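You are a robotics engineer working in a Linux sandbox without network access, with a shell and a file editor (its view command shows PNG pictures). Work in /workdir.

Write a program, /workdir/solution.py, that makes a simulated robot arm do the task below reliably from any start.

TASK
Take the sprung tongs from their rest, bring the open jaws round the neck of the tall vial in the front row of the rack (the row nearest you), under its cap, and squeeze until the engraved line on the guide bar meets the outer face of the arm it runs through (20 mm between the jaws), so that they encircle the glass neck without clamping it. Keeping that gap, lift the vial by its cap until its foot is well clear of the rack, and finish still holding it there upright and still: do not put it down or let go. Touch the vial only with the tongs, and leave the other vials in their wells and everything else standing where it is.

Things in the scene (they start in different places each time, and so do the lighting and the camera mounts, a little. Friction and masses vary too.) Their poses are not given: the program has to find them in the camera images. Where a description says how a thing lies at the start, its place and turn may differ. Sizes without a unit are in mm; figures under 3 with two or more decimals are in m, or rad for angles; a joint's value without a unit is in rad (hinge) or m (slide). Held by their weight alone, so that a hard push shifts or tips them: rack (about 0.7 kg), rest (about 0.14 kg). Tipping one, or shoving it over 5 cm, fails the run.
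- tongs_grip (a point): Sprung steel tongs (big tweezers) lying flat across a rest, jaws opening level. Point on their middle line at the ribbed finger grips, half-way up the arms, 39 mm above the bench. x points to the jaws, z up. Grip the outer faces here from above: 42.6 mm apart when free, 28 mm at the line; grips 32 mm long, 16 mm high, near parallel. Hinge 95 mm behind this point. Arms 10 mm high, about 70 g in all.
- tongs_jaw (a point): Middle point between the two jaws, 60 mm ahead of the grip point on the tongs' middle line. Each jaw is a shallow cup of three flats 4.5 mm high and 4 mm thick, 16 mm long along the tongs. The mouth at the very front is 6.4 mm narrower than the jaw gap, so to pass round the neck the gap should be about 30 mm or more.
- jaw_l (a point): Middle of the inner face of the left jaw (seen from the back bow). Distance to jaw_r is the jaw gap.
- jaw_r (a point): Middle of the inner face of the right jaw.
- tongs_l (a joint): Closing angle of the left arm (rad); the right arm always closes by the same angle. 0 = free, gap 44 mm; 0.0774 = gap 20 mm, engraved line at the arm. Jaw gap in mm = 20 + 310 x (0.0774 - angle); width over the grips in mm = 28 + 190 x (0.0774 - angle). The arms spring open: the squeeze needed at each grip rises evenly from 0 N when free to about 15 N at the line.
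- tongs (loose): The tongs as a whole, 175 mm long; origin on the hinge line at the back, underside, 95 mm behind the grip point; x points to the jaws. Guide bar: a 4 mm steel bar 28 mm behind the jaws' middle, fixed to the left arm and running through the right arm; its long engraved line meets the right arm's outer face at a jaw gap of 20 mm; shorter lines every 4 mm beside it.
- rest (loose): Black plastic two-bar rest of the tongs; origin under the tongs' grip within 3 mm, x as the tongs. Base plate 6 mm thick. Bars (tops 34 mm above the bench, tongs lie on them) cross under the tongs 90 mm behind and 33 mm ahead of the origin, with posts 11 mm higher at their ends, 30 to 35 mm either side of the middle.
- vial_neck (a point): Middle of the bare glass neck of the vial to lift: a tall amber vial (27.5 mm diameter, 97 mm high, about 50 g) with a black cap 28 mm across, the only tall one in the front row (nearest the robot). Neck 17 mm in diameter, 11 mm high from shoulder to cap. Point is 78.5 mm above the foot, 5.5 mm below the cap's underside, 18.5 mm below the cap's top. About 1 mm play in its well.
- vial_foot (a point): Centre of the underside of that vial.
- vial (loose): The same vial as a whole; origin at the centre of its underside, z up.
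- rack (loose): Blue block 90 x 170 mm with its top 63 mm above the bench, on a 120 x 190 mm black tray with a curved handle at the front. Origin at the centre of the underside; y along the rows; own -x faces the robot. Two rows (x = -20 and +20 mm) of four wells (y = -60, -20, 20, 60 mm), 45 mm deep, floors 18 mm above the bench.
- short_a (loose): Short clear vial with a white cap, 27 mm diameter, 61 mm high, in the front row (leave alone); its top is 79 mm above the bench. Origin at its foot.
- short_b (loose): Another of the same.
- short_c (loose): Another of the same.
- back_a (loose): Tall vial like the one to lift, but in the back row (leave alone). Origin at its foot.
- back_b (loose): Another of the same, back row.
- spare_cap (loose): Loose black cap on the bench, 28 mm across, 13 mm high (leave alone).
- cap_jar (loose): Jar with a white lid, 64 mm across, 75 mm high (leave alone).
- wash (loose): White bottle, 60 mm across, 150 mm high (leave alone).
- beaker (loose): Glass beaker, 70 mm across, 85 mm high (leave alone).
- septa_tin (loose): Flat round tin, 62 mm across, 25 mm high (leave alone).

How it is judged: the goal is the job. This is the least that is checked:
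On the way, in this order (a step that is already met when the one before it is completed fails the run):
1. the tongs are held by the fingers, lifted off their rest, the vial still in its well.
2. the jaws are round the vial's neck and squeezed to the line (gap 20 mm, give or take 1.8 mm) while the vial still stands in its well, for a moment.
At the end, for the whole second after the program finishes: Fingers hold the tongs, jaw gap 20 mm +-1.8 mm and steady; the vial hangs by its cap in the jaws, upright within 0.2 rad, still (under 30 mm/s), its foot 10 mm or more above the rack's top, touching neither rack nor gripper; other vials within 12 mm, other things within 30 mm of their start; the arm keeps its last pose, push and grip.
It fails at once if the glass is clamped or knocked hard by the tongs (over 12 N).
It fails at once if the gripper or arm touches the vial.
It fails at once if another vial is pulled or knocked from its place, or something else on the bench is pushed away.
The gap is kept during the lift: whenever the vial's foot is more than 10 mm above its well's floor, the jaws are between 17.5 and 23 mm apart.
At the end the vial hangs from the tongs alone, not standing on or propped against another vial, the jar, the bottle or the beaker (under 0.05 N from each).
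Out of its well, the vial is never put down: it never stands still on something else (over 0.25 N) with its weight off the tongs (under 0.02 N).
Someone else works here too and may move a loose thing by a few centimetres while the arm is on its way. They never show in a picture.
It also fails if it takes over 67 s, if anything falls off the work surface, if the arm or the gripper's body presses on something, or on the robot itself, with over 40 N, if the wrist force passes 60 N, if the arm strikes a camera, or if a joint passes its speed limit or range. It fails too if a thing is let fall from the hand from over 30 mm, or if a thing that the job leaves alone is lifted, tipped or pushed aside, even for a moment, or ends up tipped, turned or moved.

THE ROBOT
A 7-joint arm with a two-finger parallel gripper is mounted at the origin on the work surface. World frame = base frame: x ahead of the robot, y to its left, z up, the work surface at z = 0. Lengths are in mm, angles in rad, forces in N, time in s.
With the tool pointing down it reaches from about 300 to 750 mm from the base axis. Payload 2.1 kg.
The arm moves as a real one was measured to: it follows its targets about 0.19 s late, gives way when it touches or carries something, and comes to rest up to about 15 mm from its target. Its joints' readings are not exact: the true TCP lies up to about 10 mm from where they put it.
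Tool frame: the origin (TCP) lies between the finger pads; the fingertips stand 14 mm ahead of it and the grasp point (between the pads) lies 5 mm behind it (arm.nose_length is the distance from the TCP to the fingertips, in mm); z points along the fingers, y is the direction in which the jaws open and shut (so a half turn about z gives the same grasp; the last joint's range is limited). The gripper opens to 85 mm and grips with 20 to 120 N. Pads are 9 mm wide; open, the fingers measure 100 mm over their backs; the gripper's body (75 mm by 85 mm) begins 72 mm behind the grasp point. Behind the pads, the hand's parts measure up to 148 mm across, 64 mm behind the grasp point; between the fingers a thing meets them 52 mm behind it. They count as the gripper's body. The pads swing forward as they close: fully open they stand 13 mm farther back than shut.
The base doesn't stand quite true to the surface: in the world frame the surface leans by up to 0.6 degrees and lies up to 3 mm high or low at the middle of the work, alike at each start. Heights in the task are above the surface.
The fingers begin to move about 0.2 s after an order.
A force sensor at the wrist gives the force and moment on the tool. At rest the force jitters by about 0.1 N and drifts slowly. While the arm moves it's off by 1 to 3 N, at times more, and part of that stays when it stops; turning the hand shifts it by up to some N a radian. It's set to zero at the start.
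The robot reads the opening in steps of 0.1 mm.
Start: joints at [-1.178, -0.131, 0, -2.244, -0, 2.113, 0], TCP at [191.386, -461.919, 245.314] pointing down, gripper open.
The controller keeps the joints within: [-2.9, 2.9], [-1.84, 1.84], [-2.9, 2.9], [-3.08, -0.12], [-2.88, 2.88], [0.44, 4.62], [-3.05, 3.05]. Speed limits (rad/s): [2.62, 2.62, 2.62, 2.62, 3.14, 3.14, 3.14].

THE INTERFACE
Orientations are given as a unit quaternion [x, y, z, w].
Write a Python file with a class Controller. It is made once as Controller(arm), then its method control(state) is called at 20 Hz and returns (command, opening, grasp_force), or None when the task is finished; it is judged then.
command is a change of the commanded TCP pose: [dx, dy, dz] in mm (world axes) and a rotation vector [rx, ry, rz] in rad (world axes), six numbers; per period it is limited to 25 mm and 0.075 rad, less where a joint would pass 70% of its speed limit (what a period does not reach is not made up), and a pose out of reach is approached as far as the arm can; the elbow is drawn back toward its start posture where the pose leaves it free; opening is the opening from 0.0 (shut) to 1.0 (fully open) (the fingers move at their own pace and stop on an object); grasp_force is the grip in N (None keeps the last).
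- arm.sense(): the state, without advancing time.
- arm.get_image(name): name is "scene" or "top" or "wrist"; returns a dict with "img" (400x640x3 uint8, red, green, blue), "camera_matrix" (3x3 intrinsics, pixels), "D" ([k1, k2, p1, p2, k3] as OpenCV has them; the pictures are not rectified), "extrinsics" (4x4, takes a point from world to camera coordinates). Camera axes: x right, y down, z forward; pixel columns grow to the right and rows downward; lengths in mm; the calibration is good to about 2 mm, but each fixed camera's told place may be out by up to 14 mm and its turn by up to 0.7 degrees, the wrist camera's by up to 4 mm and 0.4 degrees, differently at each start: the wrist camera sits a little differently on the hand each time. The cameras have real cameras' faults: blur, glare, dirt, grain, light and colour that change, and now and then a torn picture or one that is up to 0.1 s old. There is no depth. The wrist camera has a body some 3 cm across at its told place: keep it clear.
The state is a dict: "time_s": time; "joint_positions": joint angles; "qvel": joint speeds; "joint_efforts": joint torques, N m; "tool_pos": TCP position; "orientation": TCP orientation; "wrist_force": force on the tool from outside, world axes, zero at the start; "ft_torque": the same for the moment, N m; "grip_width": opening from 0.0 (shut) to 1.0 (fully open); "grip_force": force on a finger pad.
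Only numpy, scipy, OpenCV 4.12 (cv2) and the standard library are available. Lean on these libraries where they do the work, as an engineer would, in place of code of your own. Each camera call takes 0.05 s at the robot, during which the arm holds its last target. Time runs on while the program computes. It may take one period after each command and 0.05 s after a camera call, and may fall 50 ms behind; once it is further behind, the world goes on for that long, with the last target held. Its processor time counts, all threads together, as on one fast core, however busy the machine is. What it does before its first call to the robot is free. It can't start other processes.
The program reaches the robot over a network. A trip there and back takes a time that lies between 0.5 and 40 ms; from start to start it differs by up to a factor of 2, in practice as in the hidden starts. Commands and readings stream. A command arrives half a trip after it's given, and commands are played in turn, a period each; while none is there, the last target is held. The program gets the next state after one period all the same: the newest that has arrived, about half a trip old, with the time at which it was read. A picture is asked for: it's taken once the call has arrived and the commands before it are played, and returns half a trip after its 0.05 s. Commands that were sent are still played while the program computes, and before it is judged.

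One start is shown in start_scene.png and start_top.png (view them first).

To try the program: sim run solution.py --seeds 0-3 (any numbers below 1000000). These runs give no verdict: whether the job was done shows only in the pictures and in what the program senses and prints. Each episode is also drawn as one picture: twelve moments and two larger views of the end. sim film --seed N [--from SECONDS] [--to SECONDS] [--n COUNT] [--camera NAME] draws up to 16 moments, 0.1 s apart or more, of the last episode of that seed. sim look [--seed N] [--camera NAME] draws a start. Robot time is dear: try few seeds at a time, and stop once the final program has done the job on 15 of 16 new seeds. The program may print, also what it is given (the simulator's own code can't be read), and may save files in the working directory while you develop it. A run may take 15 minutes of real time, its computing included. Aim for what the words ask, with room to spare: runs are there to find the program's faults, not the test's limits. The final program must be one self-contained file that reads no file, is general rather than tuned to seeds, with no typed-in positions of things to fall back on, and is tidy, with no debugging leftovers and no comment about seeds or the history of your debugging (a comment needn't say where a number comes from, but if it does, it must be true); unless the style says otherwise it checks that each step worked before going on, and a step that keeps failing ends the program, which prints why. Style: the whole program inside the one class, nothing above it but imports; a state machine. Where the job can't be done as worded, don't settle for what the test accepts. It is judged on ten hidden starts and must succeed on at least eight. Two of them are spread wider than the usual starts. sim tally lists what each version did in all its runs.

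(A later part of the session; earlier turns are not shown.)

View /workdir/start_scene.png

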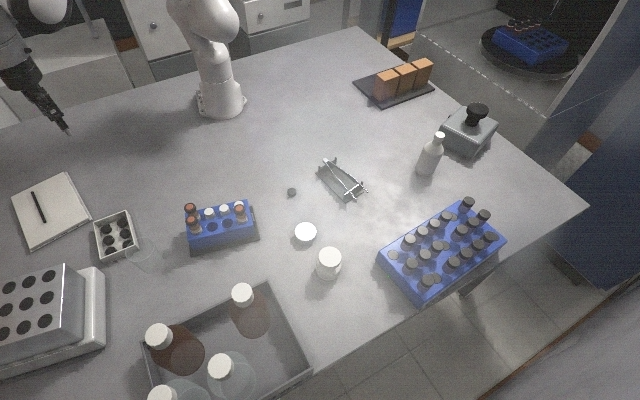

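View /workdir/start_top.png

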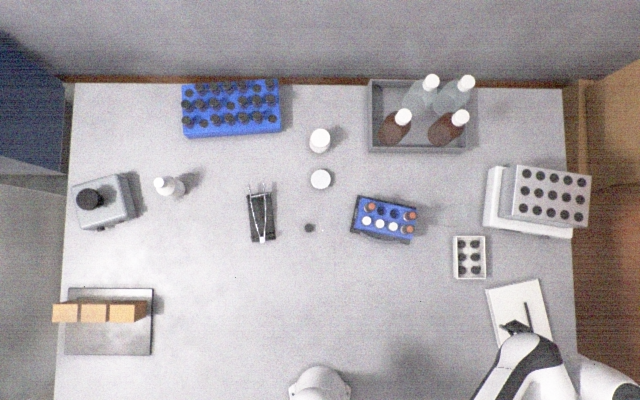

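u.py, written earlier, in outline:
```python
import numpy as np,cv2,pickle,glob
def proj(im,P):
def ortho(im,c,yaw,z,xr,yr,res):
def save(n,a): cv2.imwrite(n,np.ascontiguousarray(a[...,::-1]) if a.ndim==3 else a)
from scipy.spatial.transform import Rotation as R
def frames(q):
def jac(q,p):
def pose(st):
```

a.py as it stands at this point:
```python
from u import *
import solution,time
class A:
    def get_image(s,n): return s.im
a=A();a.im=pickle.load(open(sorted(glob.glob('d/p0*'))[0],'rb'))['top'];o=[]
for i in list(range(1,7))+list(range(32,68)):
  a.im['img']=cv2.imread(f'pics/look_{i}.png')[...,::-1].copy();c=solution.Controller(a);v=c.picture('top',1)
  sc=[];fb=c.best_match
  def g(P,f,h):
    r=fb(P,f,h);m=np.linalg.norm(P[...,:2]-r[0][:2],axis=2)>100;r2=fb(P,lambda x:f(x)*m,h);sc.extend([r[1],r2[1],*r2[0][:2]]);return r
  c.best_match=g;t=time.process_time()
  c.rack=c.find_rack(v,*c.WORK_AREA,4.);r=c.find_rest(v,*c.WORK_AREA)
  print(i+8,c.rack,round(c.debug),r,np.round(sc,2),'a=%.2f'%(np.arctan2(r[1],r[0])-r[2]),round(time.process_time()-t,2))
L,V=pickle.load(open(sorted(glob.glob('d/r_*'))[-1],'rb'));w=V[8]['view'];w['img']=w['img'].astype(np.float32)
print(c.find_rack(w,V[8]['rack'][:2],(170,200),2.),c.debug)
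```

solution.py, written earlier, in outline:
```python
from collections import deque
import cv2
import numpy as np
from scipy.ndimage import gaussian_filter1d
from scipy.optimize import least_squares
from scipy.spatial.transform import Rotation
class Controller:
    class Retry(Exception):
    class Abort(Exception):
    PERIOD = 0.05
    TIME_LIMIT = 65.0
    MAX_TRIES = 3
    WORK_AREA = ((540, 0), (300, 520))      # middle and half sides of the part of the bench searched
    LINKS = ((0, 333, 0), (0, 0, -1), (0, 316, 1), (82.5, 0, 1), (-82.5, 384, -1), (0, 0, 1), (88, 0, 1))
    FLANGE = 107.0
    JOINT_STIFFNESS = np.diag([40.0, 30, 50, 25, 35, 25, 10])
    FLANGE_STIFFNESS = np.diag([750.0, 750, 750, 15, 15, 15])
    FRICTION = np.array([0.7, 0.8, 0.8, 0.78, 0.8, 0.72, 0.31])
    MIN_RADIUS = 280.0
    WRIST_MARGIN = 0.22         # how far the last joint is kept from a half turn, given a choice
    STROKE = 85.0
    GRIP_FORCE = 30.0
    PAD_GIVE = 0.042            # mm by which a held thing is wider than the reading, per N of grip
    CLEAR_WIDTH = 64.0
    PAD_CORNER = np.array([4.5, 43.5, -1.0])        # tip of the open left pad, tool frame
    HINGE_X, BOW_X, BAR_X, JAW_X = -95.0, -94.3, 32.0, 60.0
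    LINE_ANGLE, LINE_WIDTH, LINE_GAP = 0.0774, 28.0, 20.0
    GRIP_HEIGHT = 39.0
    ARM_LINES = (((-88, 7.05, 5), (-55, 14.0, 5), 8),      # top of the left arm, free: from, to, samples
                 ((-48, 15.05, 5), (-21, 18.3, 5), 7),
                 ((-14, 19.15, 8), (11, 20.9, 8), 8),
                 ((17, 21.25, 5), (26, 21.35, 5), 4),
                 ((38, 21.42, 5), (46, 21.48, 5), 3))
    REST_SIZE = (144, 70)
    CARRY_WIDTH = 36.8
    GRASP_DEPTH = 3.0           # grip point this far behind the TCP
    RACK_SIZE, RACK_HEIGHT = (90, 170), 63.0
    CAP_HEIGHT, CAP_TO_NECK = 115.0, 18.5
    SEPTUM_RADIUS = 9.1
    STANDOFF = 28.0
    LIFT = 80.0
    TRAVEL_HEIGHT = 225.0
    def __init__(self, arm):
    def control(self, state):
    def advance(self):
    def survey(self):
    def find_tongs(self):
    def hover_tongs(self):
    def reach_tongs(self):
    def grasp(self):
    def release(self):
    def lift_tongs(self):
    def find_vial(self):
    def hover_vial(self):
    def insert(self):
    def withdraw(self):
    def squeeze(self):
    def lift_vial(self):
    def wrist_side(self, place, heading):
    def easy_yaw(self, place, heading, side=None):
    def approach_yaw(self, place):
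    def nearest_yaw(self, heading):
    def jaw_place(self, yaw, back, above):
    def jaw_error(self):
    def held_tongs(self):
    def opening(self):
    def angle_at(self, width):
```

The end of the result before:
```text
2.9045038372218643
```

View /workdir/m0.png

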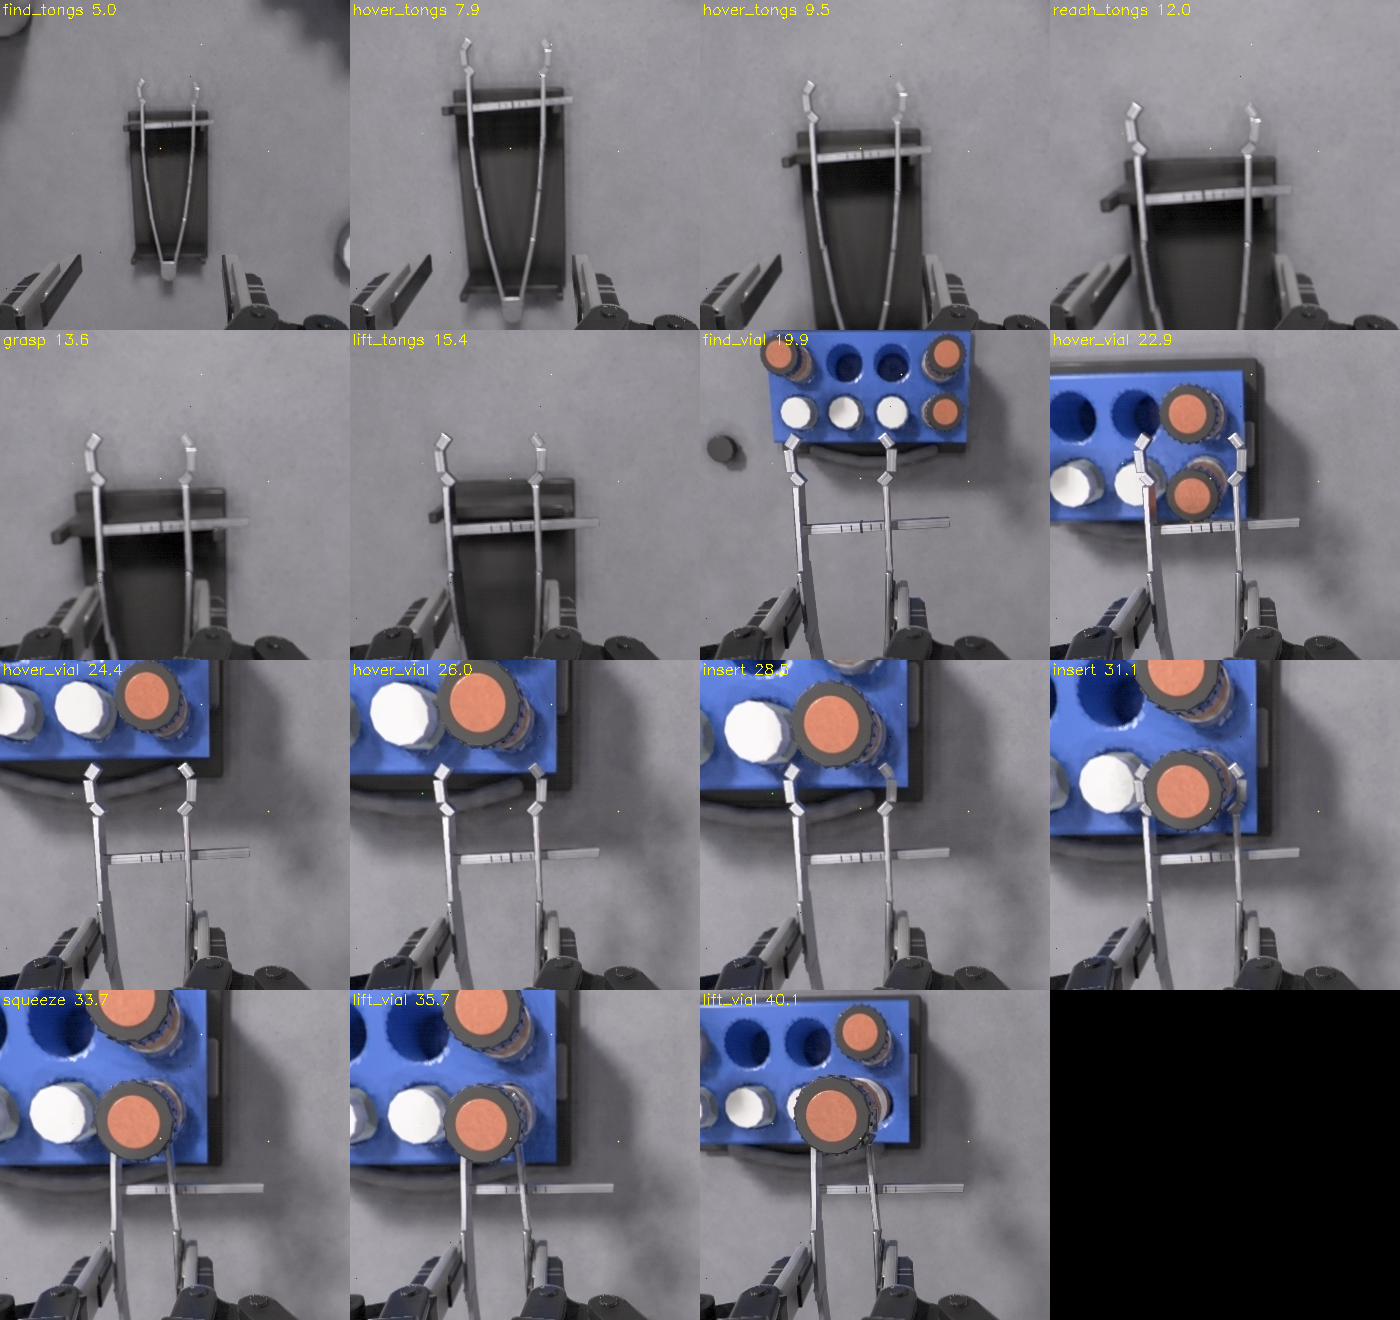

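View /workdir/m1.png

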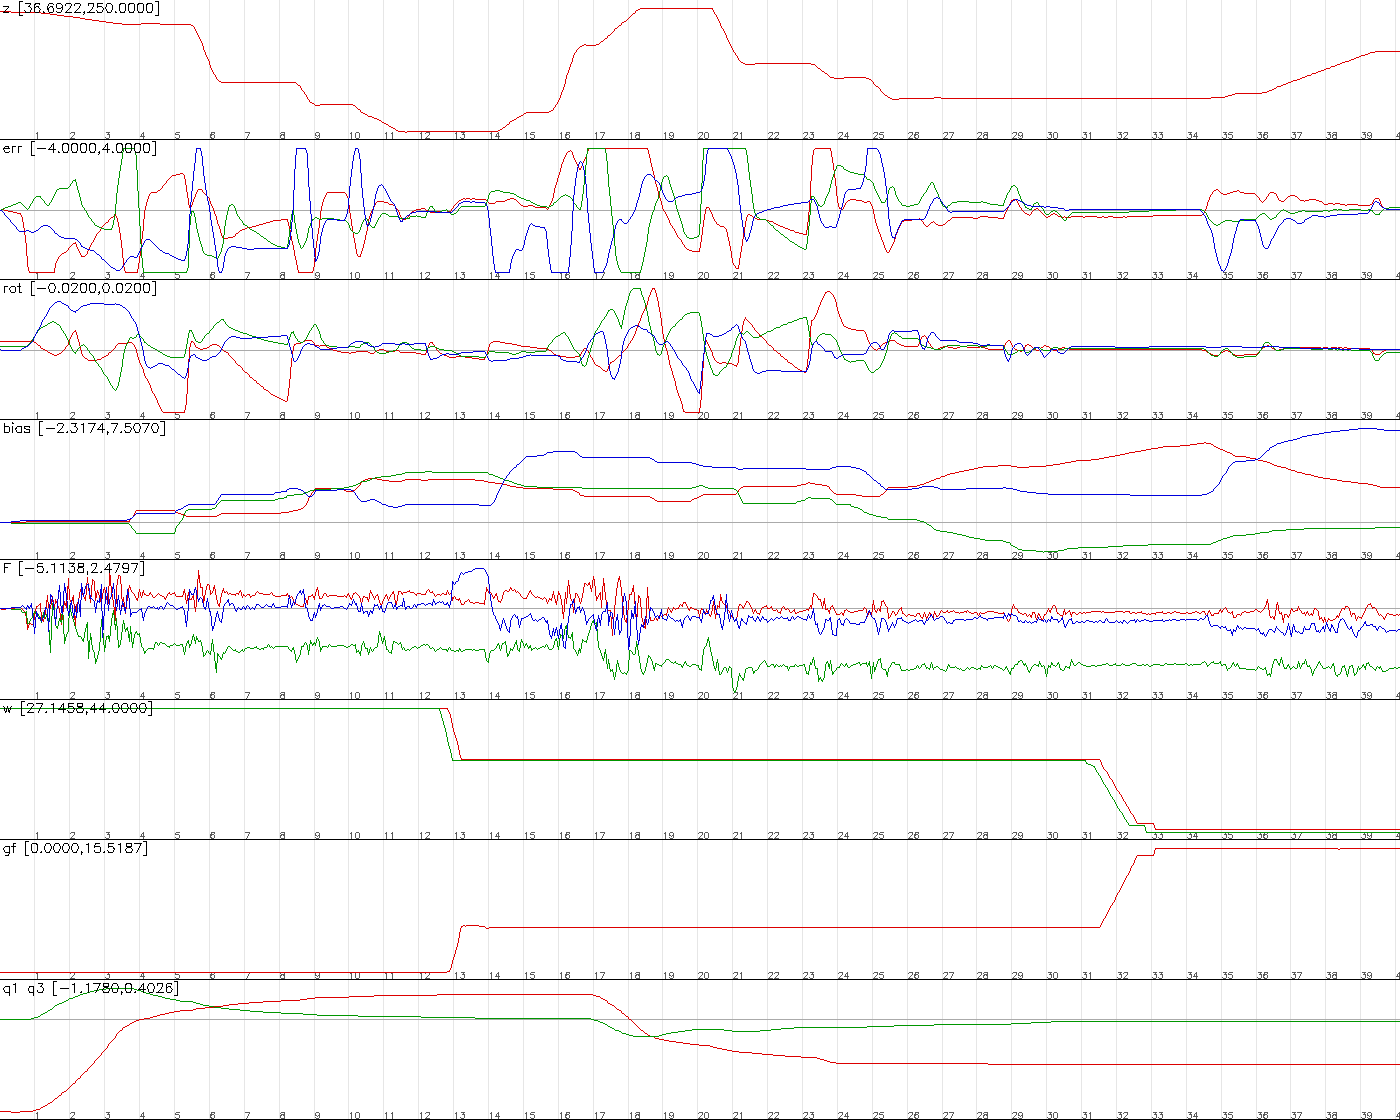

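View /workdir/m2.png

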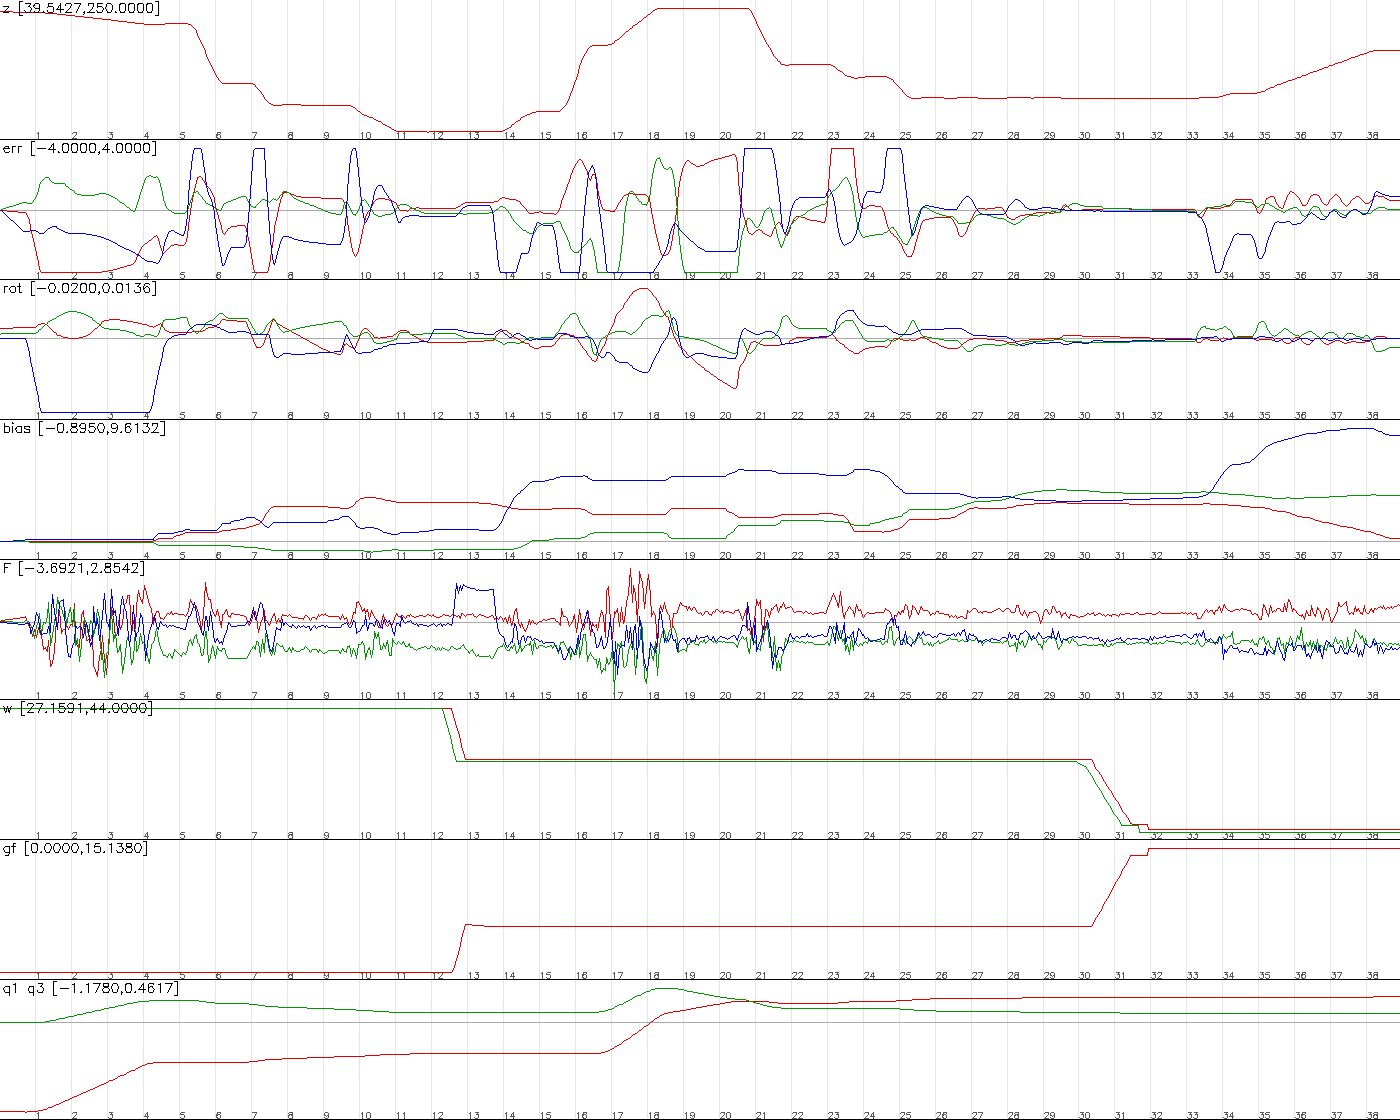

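```bash
cd /workdir; cat > droop.py <<'E'
from u import *
import solution,sys
from scipy.ndimage import gaussian_filter1d as G
for f in sorted(glob.glob('d/r_*'))[int(sys.argv[1]):]:
  L,V=pickle.load(open(f,'rb'));c=solution.Controller(None);row=[]
  Q=np.array([l[0]['joint_positions'] for l in L])
  for v in [V[-3],V[-2],V[-1]]:
    w=v['view'];T=v['tool']@v['held'];g=w['img'].mean(2).astype(np.float32)
    ys=np.arange(-50,20,.05);P=np.stack([np.c_[ys*0+x,ys,ys*0+2] for x in(31,32,33)])@T[:3,:3].T+T[:3,3]
    p=c.sample(w,g,P).mean(0);d=abs(G(p,5,order=1));d2=G(p,5,order=2)
    pk=lambda a,lo,hi: ys[(ys>lo)&(ys<hi)][a[(ys>lo)&(ys<hi)].argmax()]
    row.append(np.array([pk(d,-49.9,-45),pk(d2,-22.5,-19.5),pk(d2,-18.5,-15.5),pk(d2,-10,-7.5),pk(d2,-6.5,-3.5),pk(d,12.8,15.5)]).round(2))
  print(round(L[-1][0]['time_s'],1),'q7max',abs(Q[:,6]).max().round(3),'q4min',Q[:,3].min().round(2),'held',V[-1]['held'][:3,3],'mount',V[-1]['mount'],*row,sep='\n   ')
E
python3 droop.py -4; sim film --seed 59 --from 33 --n 8 --camera wrist;sim film --seed 59 --from 38 --n 4 --camera scene
```

```text
38.9
   q7max
   2.905
   q4min
   -2.25
   held
   [ 1.142  0.829 -2.732]
   mount
   [ 2. -3.  0.]
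   [-48.65 -21.   -16.9   -8.9   -4.85  13.9 ]
   [-48.65 -21.05 -16.95  -8.95  -4.95  13.85]
   [-48.65 -21.05 -17.    -8.95  -5.1   13.85]
40.1
   q7max
   2.854
   q4min
   -2.87
   held
   [-0.21   1.733 -2.493]
   mount
   [3.75 0.   0.  ]
   [-48.6  -20.95 -16.95  -9.1   -5.05  13.55]
   [-48.5  -20.95 -16.95  -9.15  -5.1   13.45]
   [-48.45 -21.   -17.1   -9.15  -5.1   13.25]
42.7
   q7max
   2.964
   q4min
   -2.52
   held
   [ 1.867  0.622 -2.252]
   mount
   [3.  0.5 0. ]
   [-49.   -21.35 -17.05  -9.15  -5.1   13.6 ]
   [-49.   -21.3  -17.1   -9.15  -5.1   13.6 ]
   [-49.05 -21.4  -17.3   -9.2   -5.15  13.1 ]
46.0
   q7max
   3.031
   q4min
   -2.25
   held
   [ 0.322  2.034 -2.753]
   mount
   [-0.25  1.75  0.  ]
   [-49.   -21.35 -17.3   -9.25  -5.3   13.55]
   [-49.   -21.35 -17.3   -9.3   -5.4   13.5 ]
   [-48.45 -21.4  -17.35  -9.3   -5.45  13.55]
picture: /workdir/pics/part_0_59.png
picture: /workdir/pics/part_1_59.png
```

View /workdir/pics/part_0_59.png

View /workdir/pics/part_1_59.png

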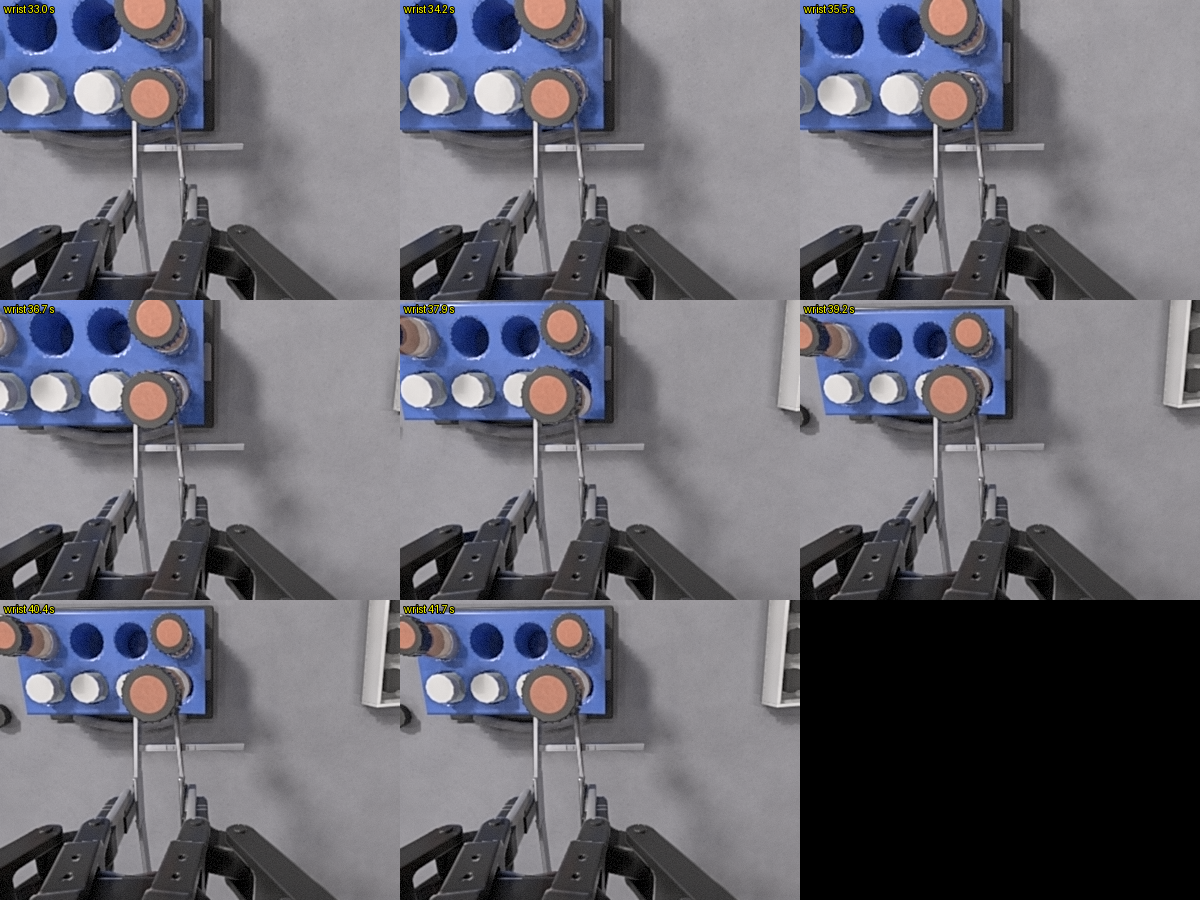

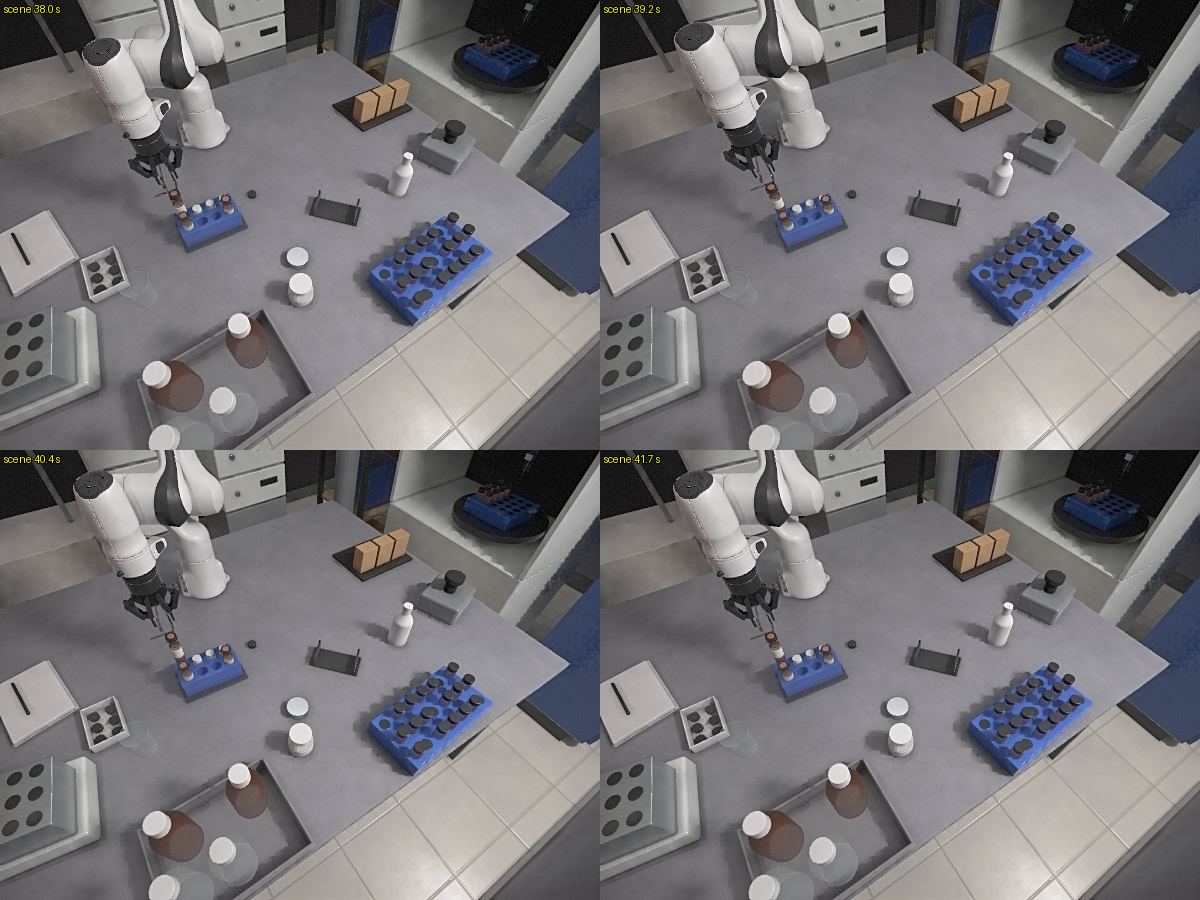

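```bash
cd /workdir; sim film --seed 59 --from 40.1 --to 41.6 --n 16 --camera wrist; sim film --seed 59 --from 36.5 --to 39.5 --n 16 --camera wrist; sim film --seed 70 --from 38.8 --to 40.3 --n 16 --camera wrist; python3 -c "
import cv2;print(cv2.imread('pics/part_2_59.png').shape)"
```

View /workdir/pics/part_2_59.png

```text
picture: /workdir/pics/part_2_59.png
picture: /workdir/pics/part_3_59.png
picture: /workdir/pics/part_4_70.png
(900, 1200, 3)
```

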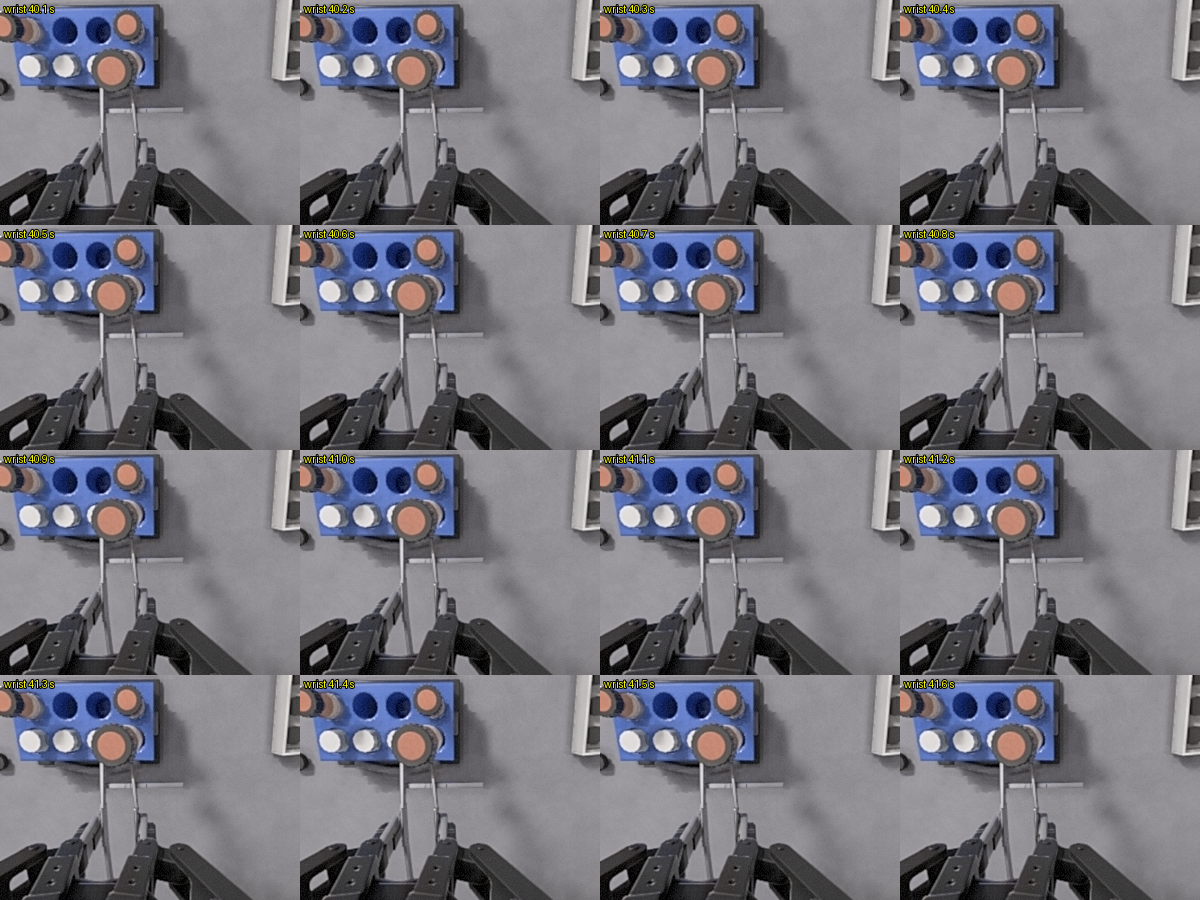

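```bash
cd /workdir; cat > crop.py <<'E'
import cv2,numpy as np,sys
o=[]
for f in sys.argv[1:]:
  a=cv2.imread(f);T=[cv2.resize(a[r*225+40:r*225+110,c*300+85:c*300+160],None,fx=2.4,fy=2.4,interpolation=cv2.INTER_CUBIC) for r in range(4) for c in range(4)]
  o+=[np.hstack(T[:8]),np.hstack(T[8:])]
cv2.imwrite('m.png',np.vstack(o))
E
python3 crop.py pics/part_3_59.png pics/part_2_59.png pics/part_4_70.png
```

View /workdir/m.png

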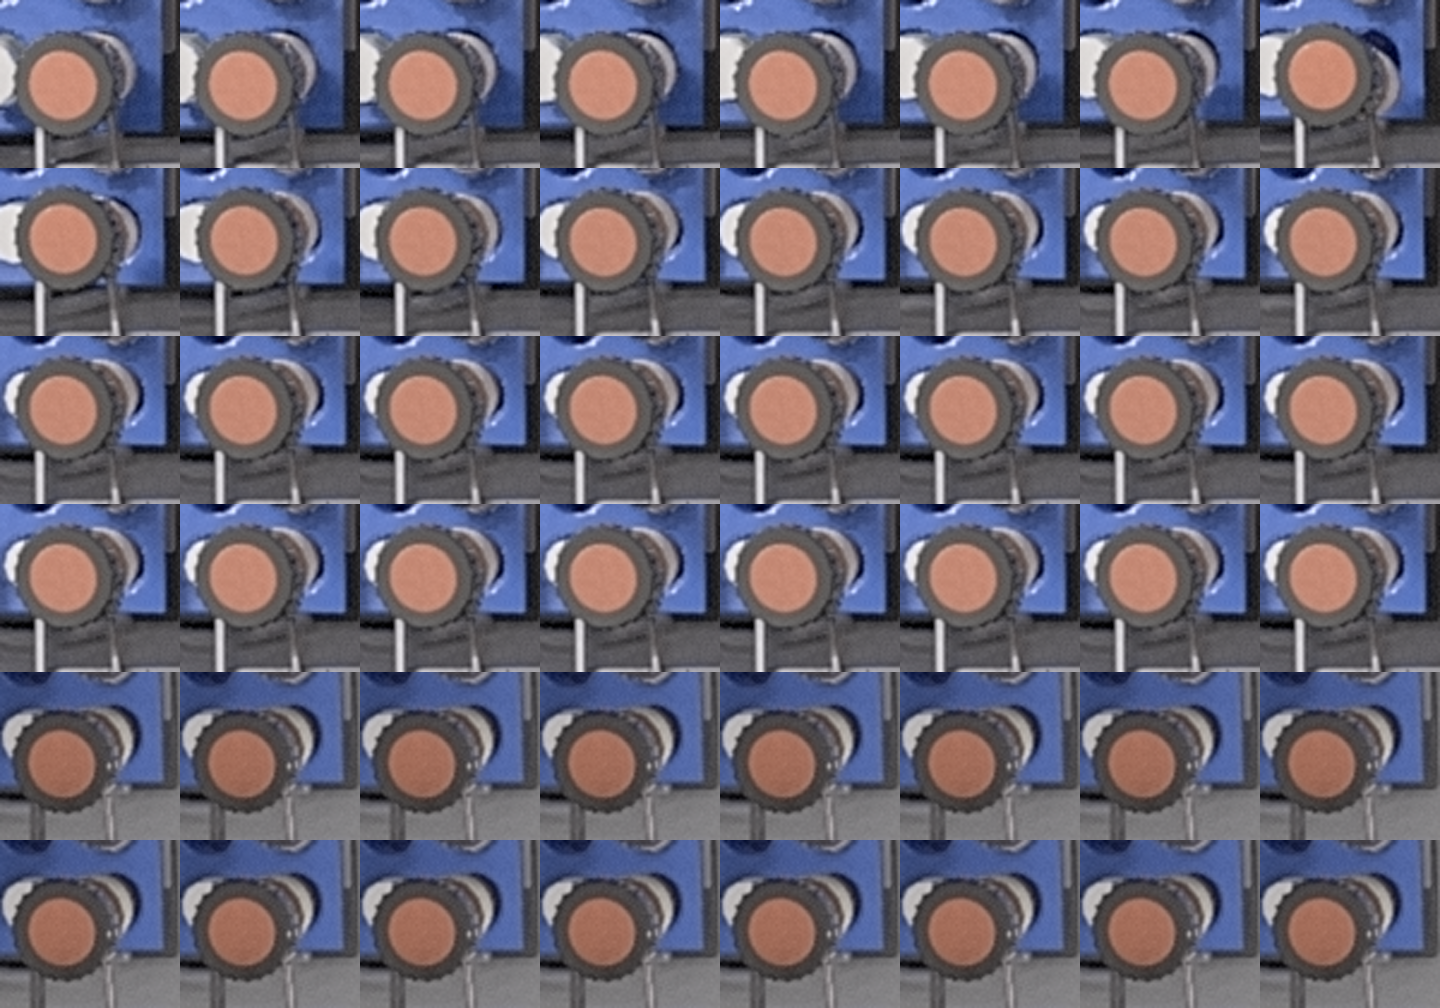

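```bash
cd /workdir; cat > a.py <<'E'
from u import *
for f in sorted(glob.glob('d/r_*'))[-5:]:
  L,V=pickle.load(open(f,'rb'))
  print('top rack',V[2]['rack'],'wrist rack',V[-1]['rack'],'top tongs',V[2]['tongs'],V[-1]['tongs'])
for l in L[150:400:8]: print(round(l[0]['time_s'],1),l[1],l[0]['joint_positions'],l[2][3].round(3),l[0]['tool_pos']-l[3][:3])
E
python3 a.py
```

```text
top rack [ 410.  -116.     0.3] wrist rack [ 416.   -146.      0.24] top tongs [484.205 269.864  39.      0.36 ] [491.825 247.116  39.619   0.281]
top rack [575.541 350.862   0.291] wrist rack [584.112 336.348   0.261] top tongs [ 565.566 -135.417   39.      -0.42 ] [ 562.608 -156.446   42.981   -0.486]
top rack [ 398.322 -159.333   -0.069] wrist rack [ 397.577 -157.771   -0.083] top tongs [577.416 202.038  39.      0.7  ] [584.72  208.17   39.975   0.678]
top rack [ 546.941 -186.235   -0.245] wrist rack [ 537.532 -192.861   -0.237] top tongs [610.625 267.504  39.     -0.63 ] [617.029 269.416  43.484  -0.623]
top rack [569.745 295.023  -0.255] wrist rack [568.422 292.729  -0.245] top tongs [ 550.302 -189.601   39.      -0.35 ] [ 537.194 -196.582   40.745   -0.318]
8.0 hover_tongs [-0.32   0.142 -0.033 -2.147 -0.004  2.284  0.857] -1.541 [-0.626 -1.829  0.162]
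8.4 hover_tongs [-0.297  0.146 -0.059 -2.166  0.002  2.308  1.367] -2.057 [-0.927 -1.681  0.056]
8.8 hover_tongs [-0.275  0.152 -0.083 -2.186  0.008  2.331  1.876] -2.574 [-1.183 -1.467 -0.028]
9.2 hover_tongs [-0.255  0.158 -0.106 -2.204  0.015  2.355  2.385] -3.09 [-1.334 -1.234 -0.058]
9.6 hover_tongs [-0.239  0.164 -0.124 -2.22   0.02   2.375  2.823] -3.284 [-1.65  -0.936 -0.571]
10.0 hover_tongs [-0.236  0.164 -0.128 -2.223  0.028  2.381  2.898] -3.284 [-0.894 -0.54  -0.412]
10.7 hover_tongs [-0.236  0.166 -0.128 -2.223  0.03   2.383  2.901] -3.284 [-2.192  0.149  1.356]
11.1 hover_tongs [-0.234  0.241 -0.128 -2.2    0.046  2.434  2.892] -3.284 [-6.195  0.085  2.501]
11.4 hover_tongs [-0.231  0.289 -0.128 -2.171  0.049  2.45   2.921] -3.364 [-1.589 -1.5   -3.429]
11.8 hover_tongs [-0.207  0.289 -0.15  -2.17   0.063  2.45   2.991] -3.444 [-0.855 -0.39  -2.743]
12.2 hover_tongs [-0.076  0.29  -0.283 -2.171  0.126  2.45   3.028] -3.514 [ 1.278 -1.073  1.383]
12.7 hover_tongs [ 0.035  0.303 -0.389 -2.171  0.17   2.444  3.011] -3.464 [ 0.269  1.393 -0.69 ]
13.1 hover_tongs [ 0.035  0.303 -0.393 -2.171  0.183  2.444  2.983] -3.464 [ 0.185  0.311 -0.424]
13.7 reach_tongs [ 0.035  0.305 -0.394 -2.17   0.185  2.444  2.982] -3.462 [-0.989  0.547  1.033]
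14.1 reach_tongs [ 0.035  0.357 -0.391 -2.142  0.214  2.459  2.963] -3.461 [-2.444 -0.031  0.31 ]
14.5 reach_tongs [ 0.035  0.386 -0.387 -2.134  0.232  2.48   2.952] -3.461 [0.524 0.248 1.023]
14.9 reach_tongs [ 0.031  0.415 -0.379 -2.134  0.251  2.507  2.939] -3.461 [0.503 0.79  0.537]
15.3 reach_tongs [ 0.025  0.43  -0.373 -2.134  0.259  2.519  2.932] -3.461 [-0.617  0.147 -0.67 ]
15.8 grasp [ 0.025  0.43  -0.373 -2.134  0.262  2.52   2.931] -3.461 [-0.308  0.198 -0.426]
16.2 grasp [ 0.025  0.43  -0.373 -2.134  0.262  2.52   2.931] -3.461 [-0.307  0.197 -0.422]
16.6 grasp [ 0.025  0.43  -0.373 -2.134  0.262  2.52   2.931] -3.461 [-0.32   0.142 -0.42 ]
17.0 grasp [ 0.025  0.43  -0.373 -2.134  0.262  2.521  2.931] -3.461 [ 0.454 -0.109  0.254]
17.6 lift_tongs [ 0.025  0.43  -0.373 -2.134  0.262  2.521  2.931] -3.461 [ 0.454 -0.107  0.254]
18.0 lift_tongs [ 0.025  0.426 -0.374 -2.134  0.26   2.519  2.931] -3.461 [ 0.488 -0.434 -7.07 ]
18.4 lift_tongs [ 0.036  0.391 -0.39  -2.134  0.241  2.485  2.941] -3.461 [ 0.797 -0.766 -3.677]
18.8 lift_tongs [ 0.049  0.363 -0.404 -2.134  0.225  2.459  2.953] -3.461 [ 0.656 -0.269 -1.646]
19.3 find_vial [ 0.05   0.36  -0.406 -2.134  0.224  2.455  2.954] -3.461 [ 0.597 -0.102 -0.945]
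19.7 find_vial [ 0.069  0.336 -0.429 -2.118  0.2    2.41   2.97 ] -3.461 [ 1.345 -1.358 -9.002]
20.1 find_vial [ 0.155  0.224 -0.526 -2.074  0.142  2.26   3.008] -3.461 [ 3.834 -1.478 -2.408]
20.5 find_vial [ 0.231  0.177 -0.601 -2.061  0.128  2.211  3.012] -3.364 [ 3.113 -0.437  2.325]
20.9 find_vial [ 0.249  0.177 -0.59  -2.062  0.121  2.204  2.844] -2.975 [-0.054 -2.74  -2.274]
21.3 find_vial [ 0.222  0.16  -0.479 -2.062  0.088  2.2    2.482] -2.457 [ 0.891  2.095 -4.829]
```

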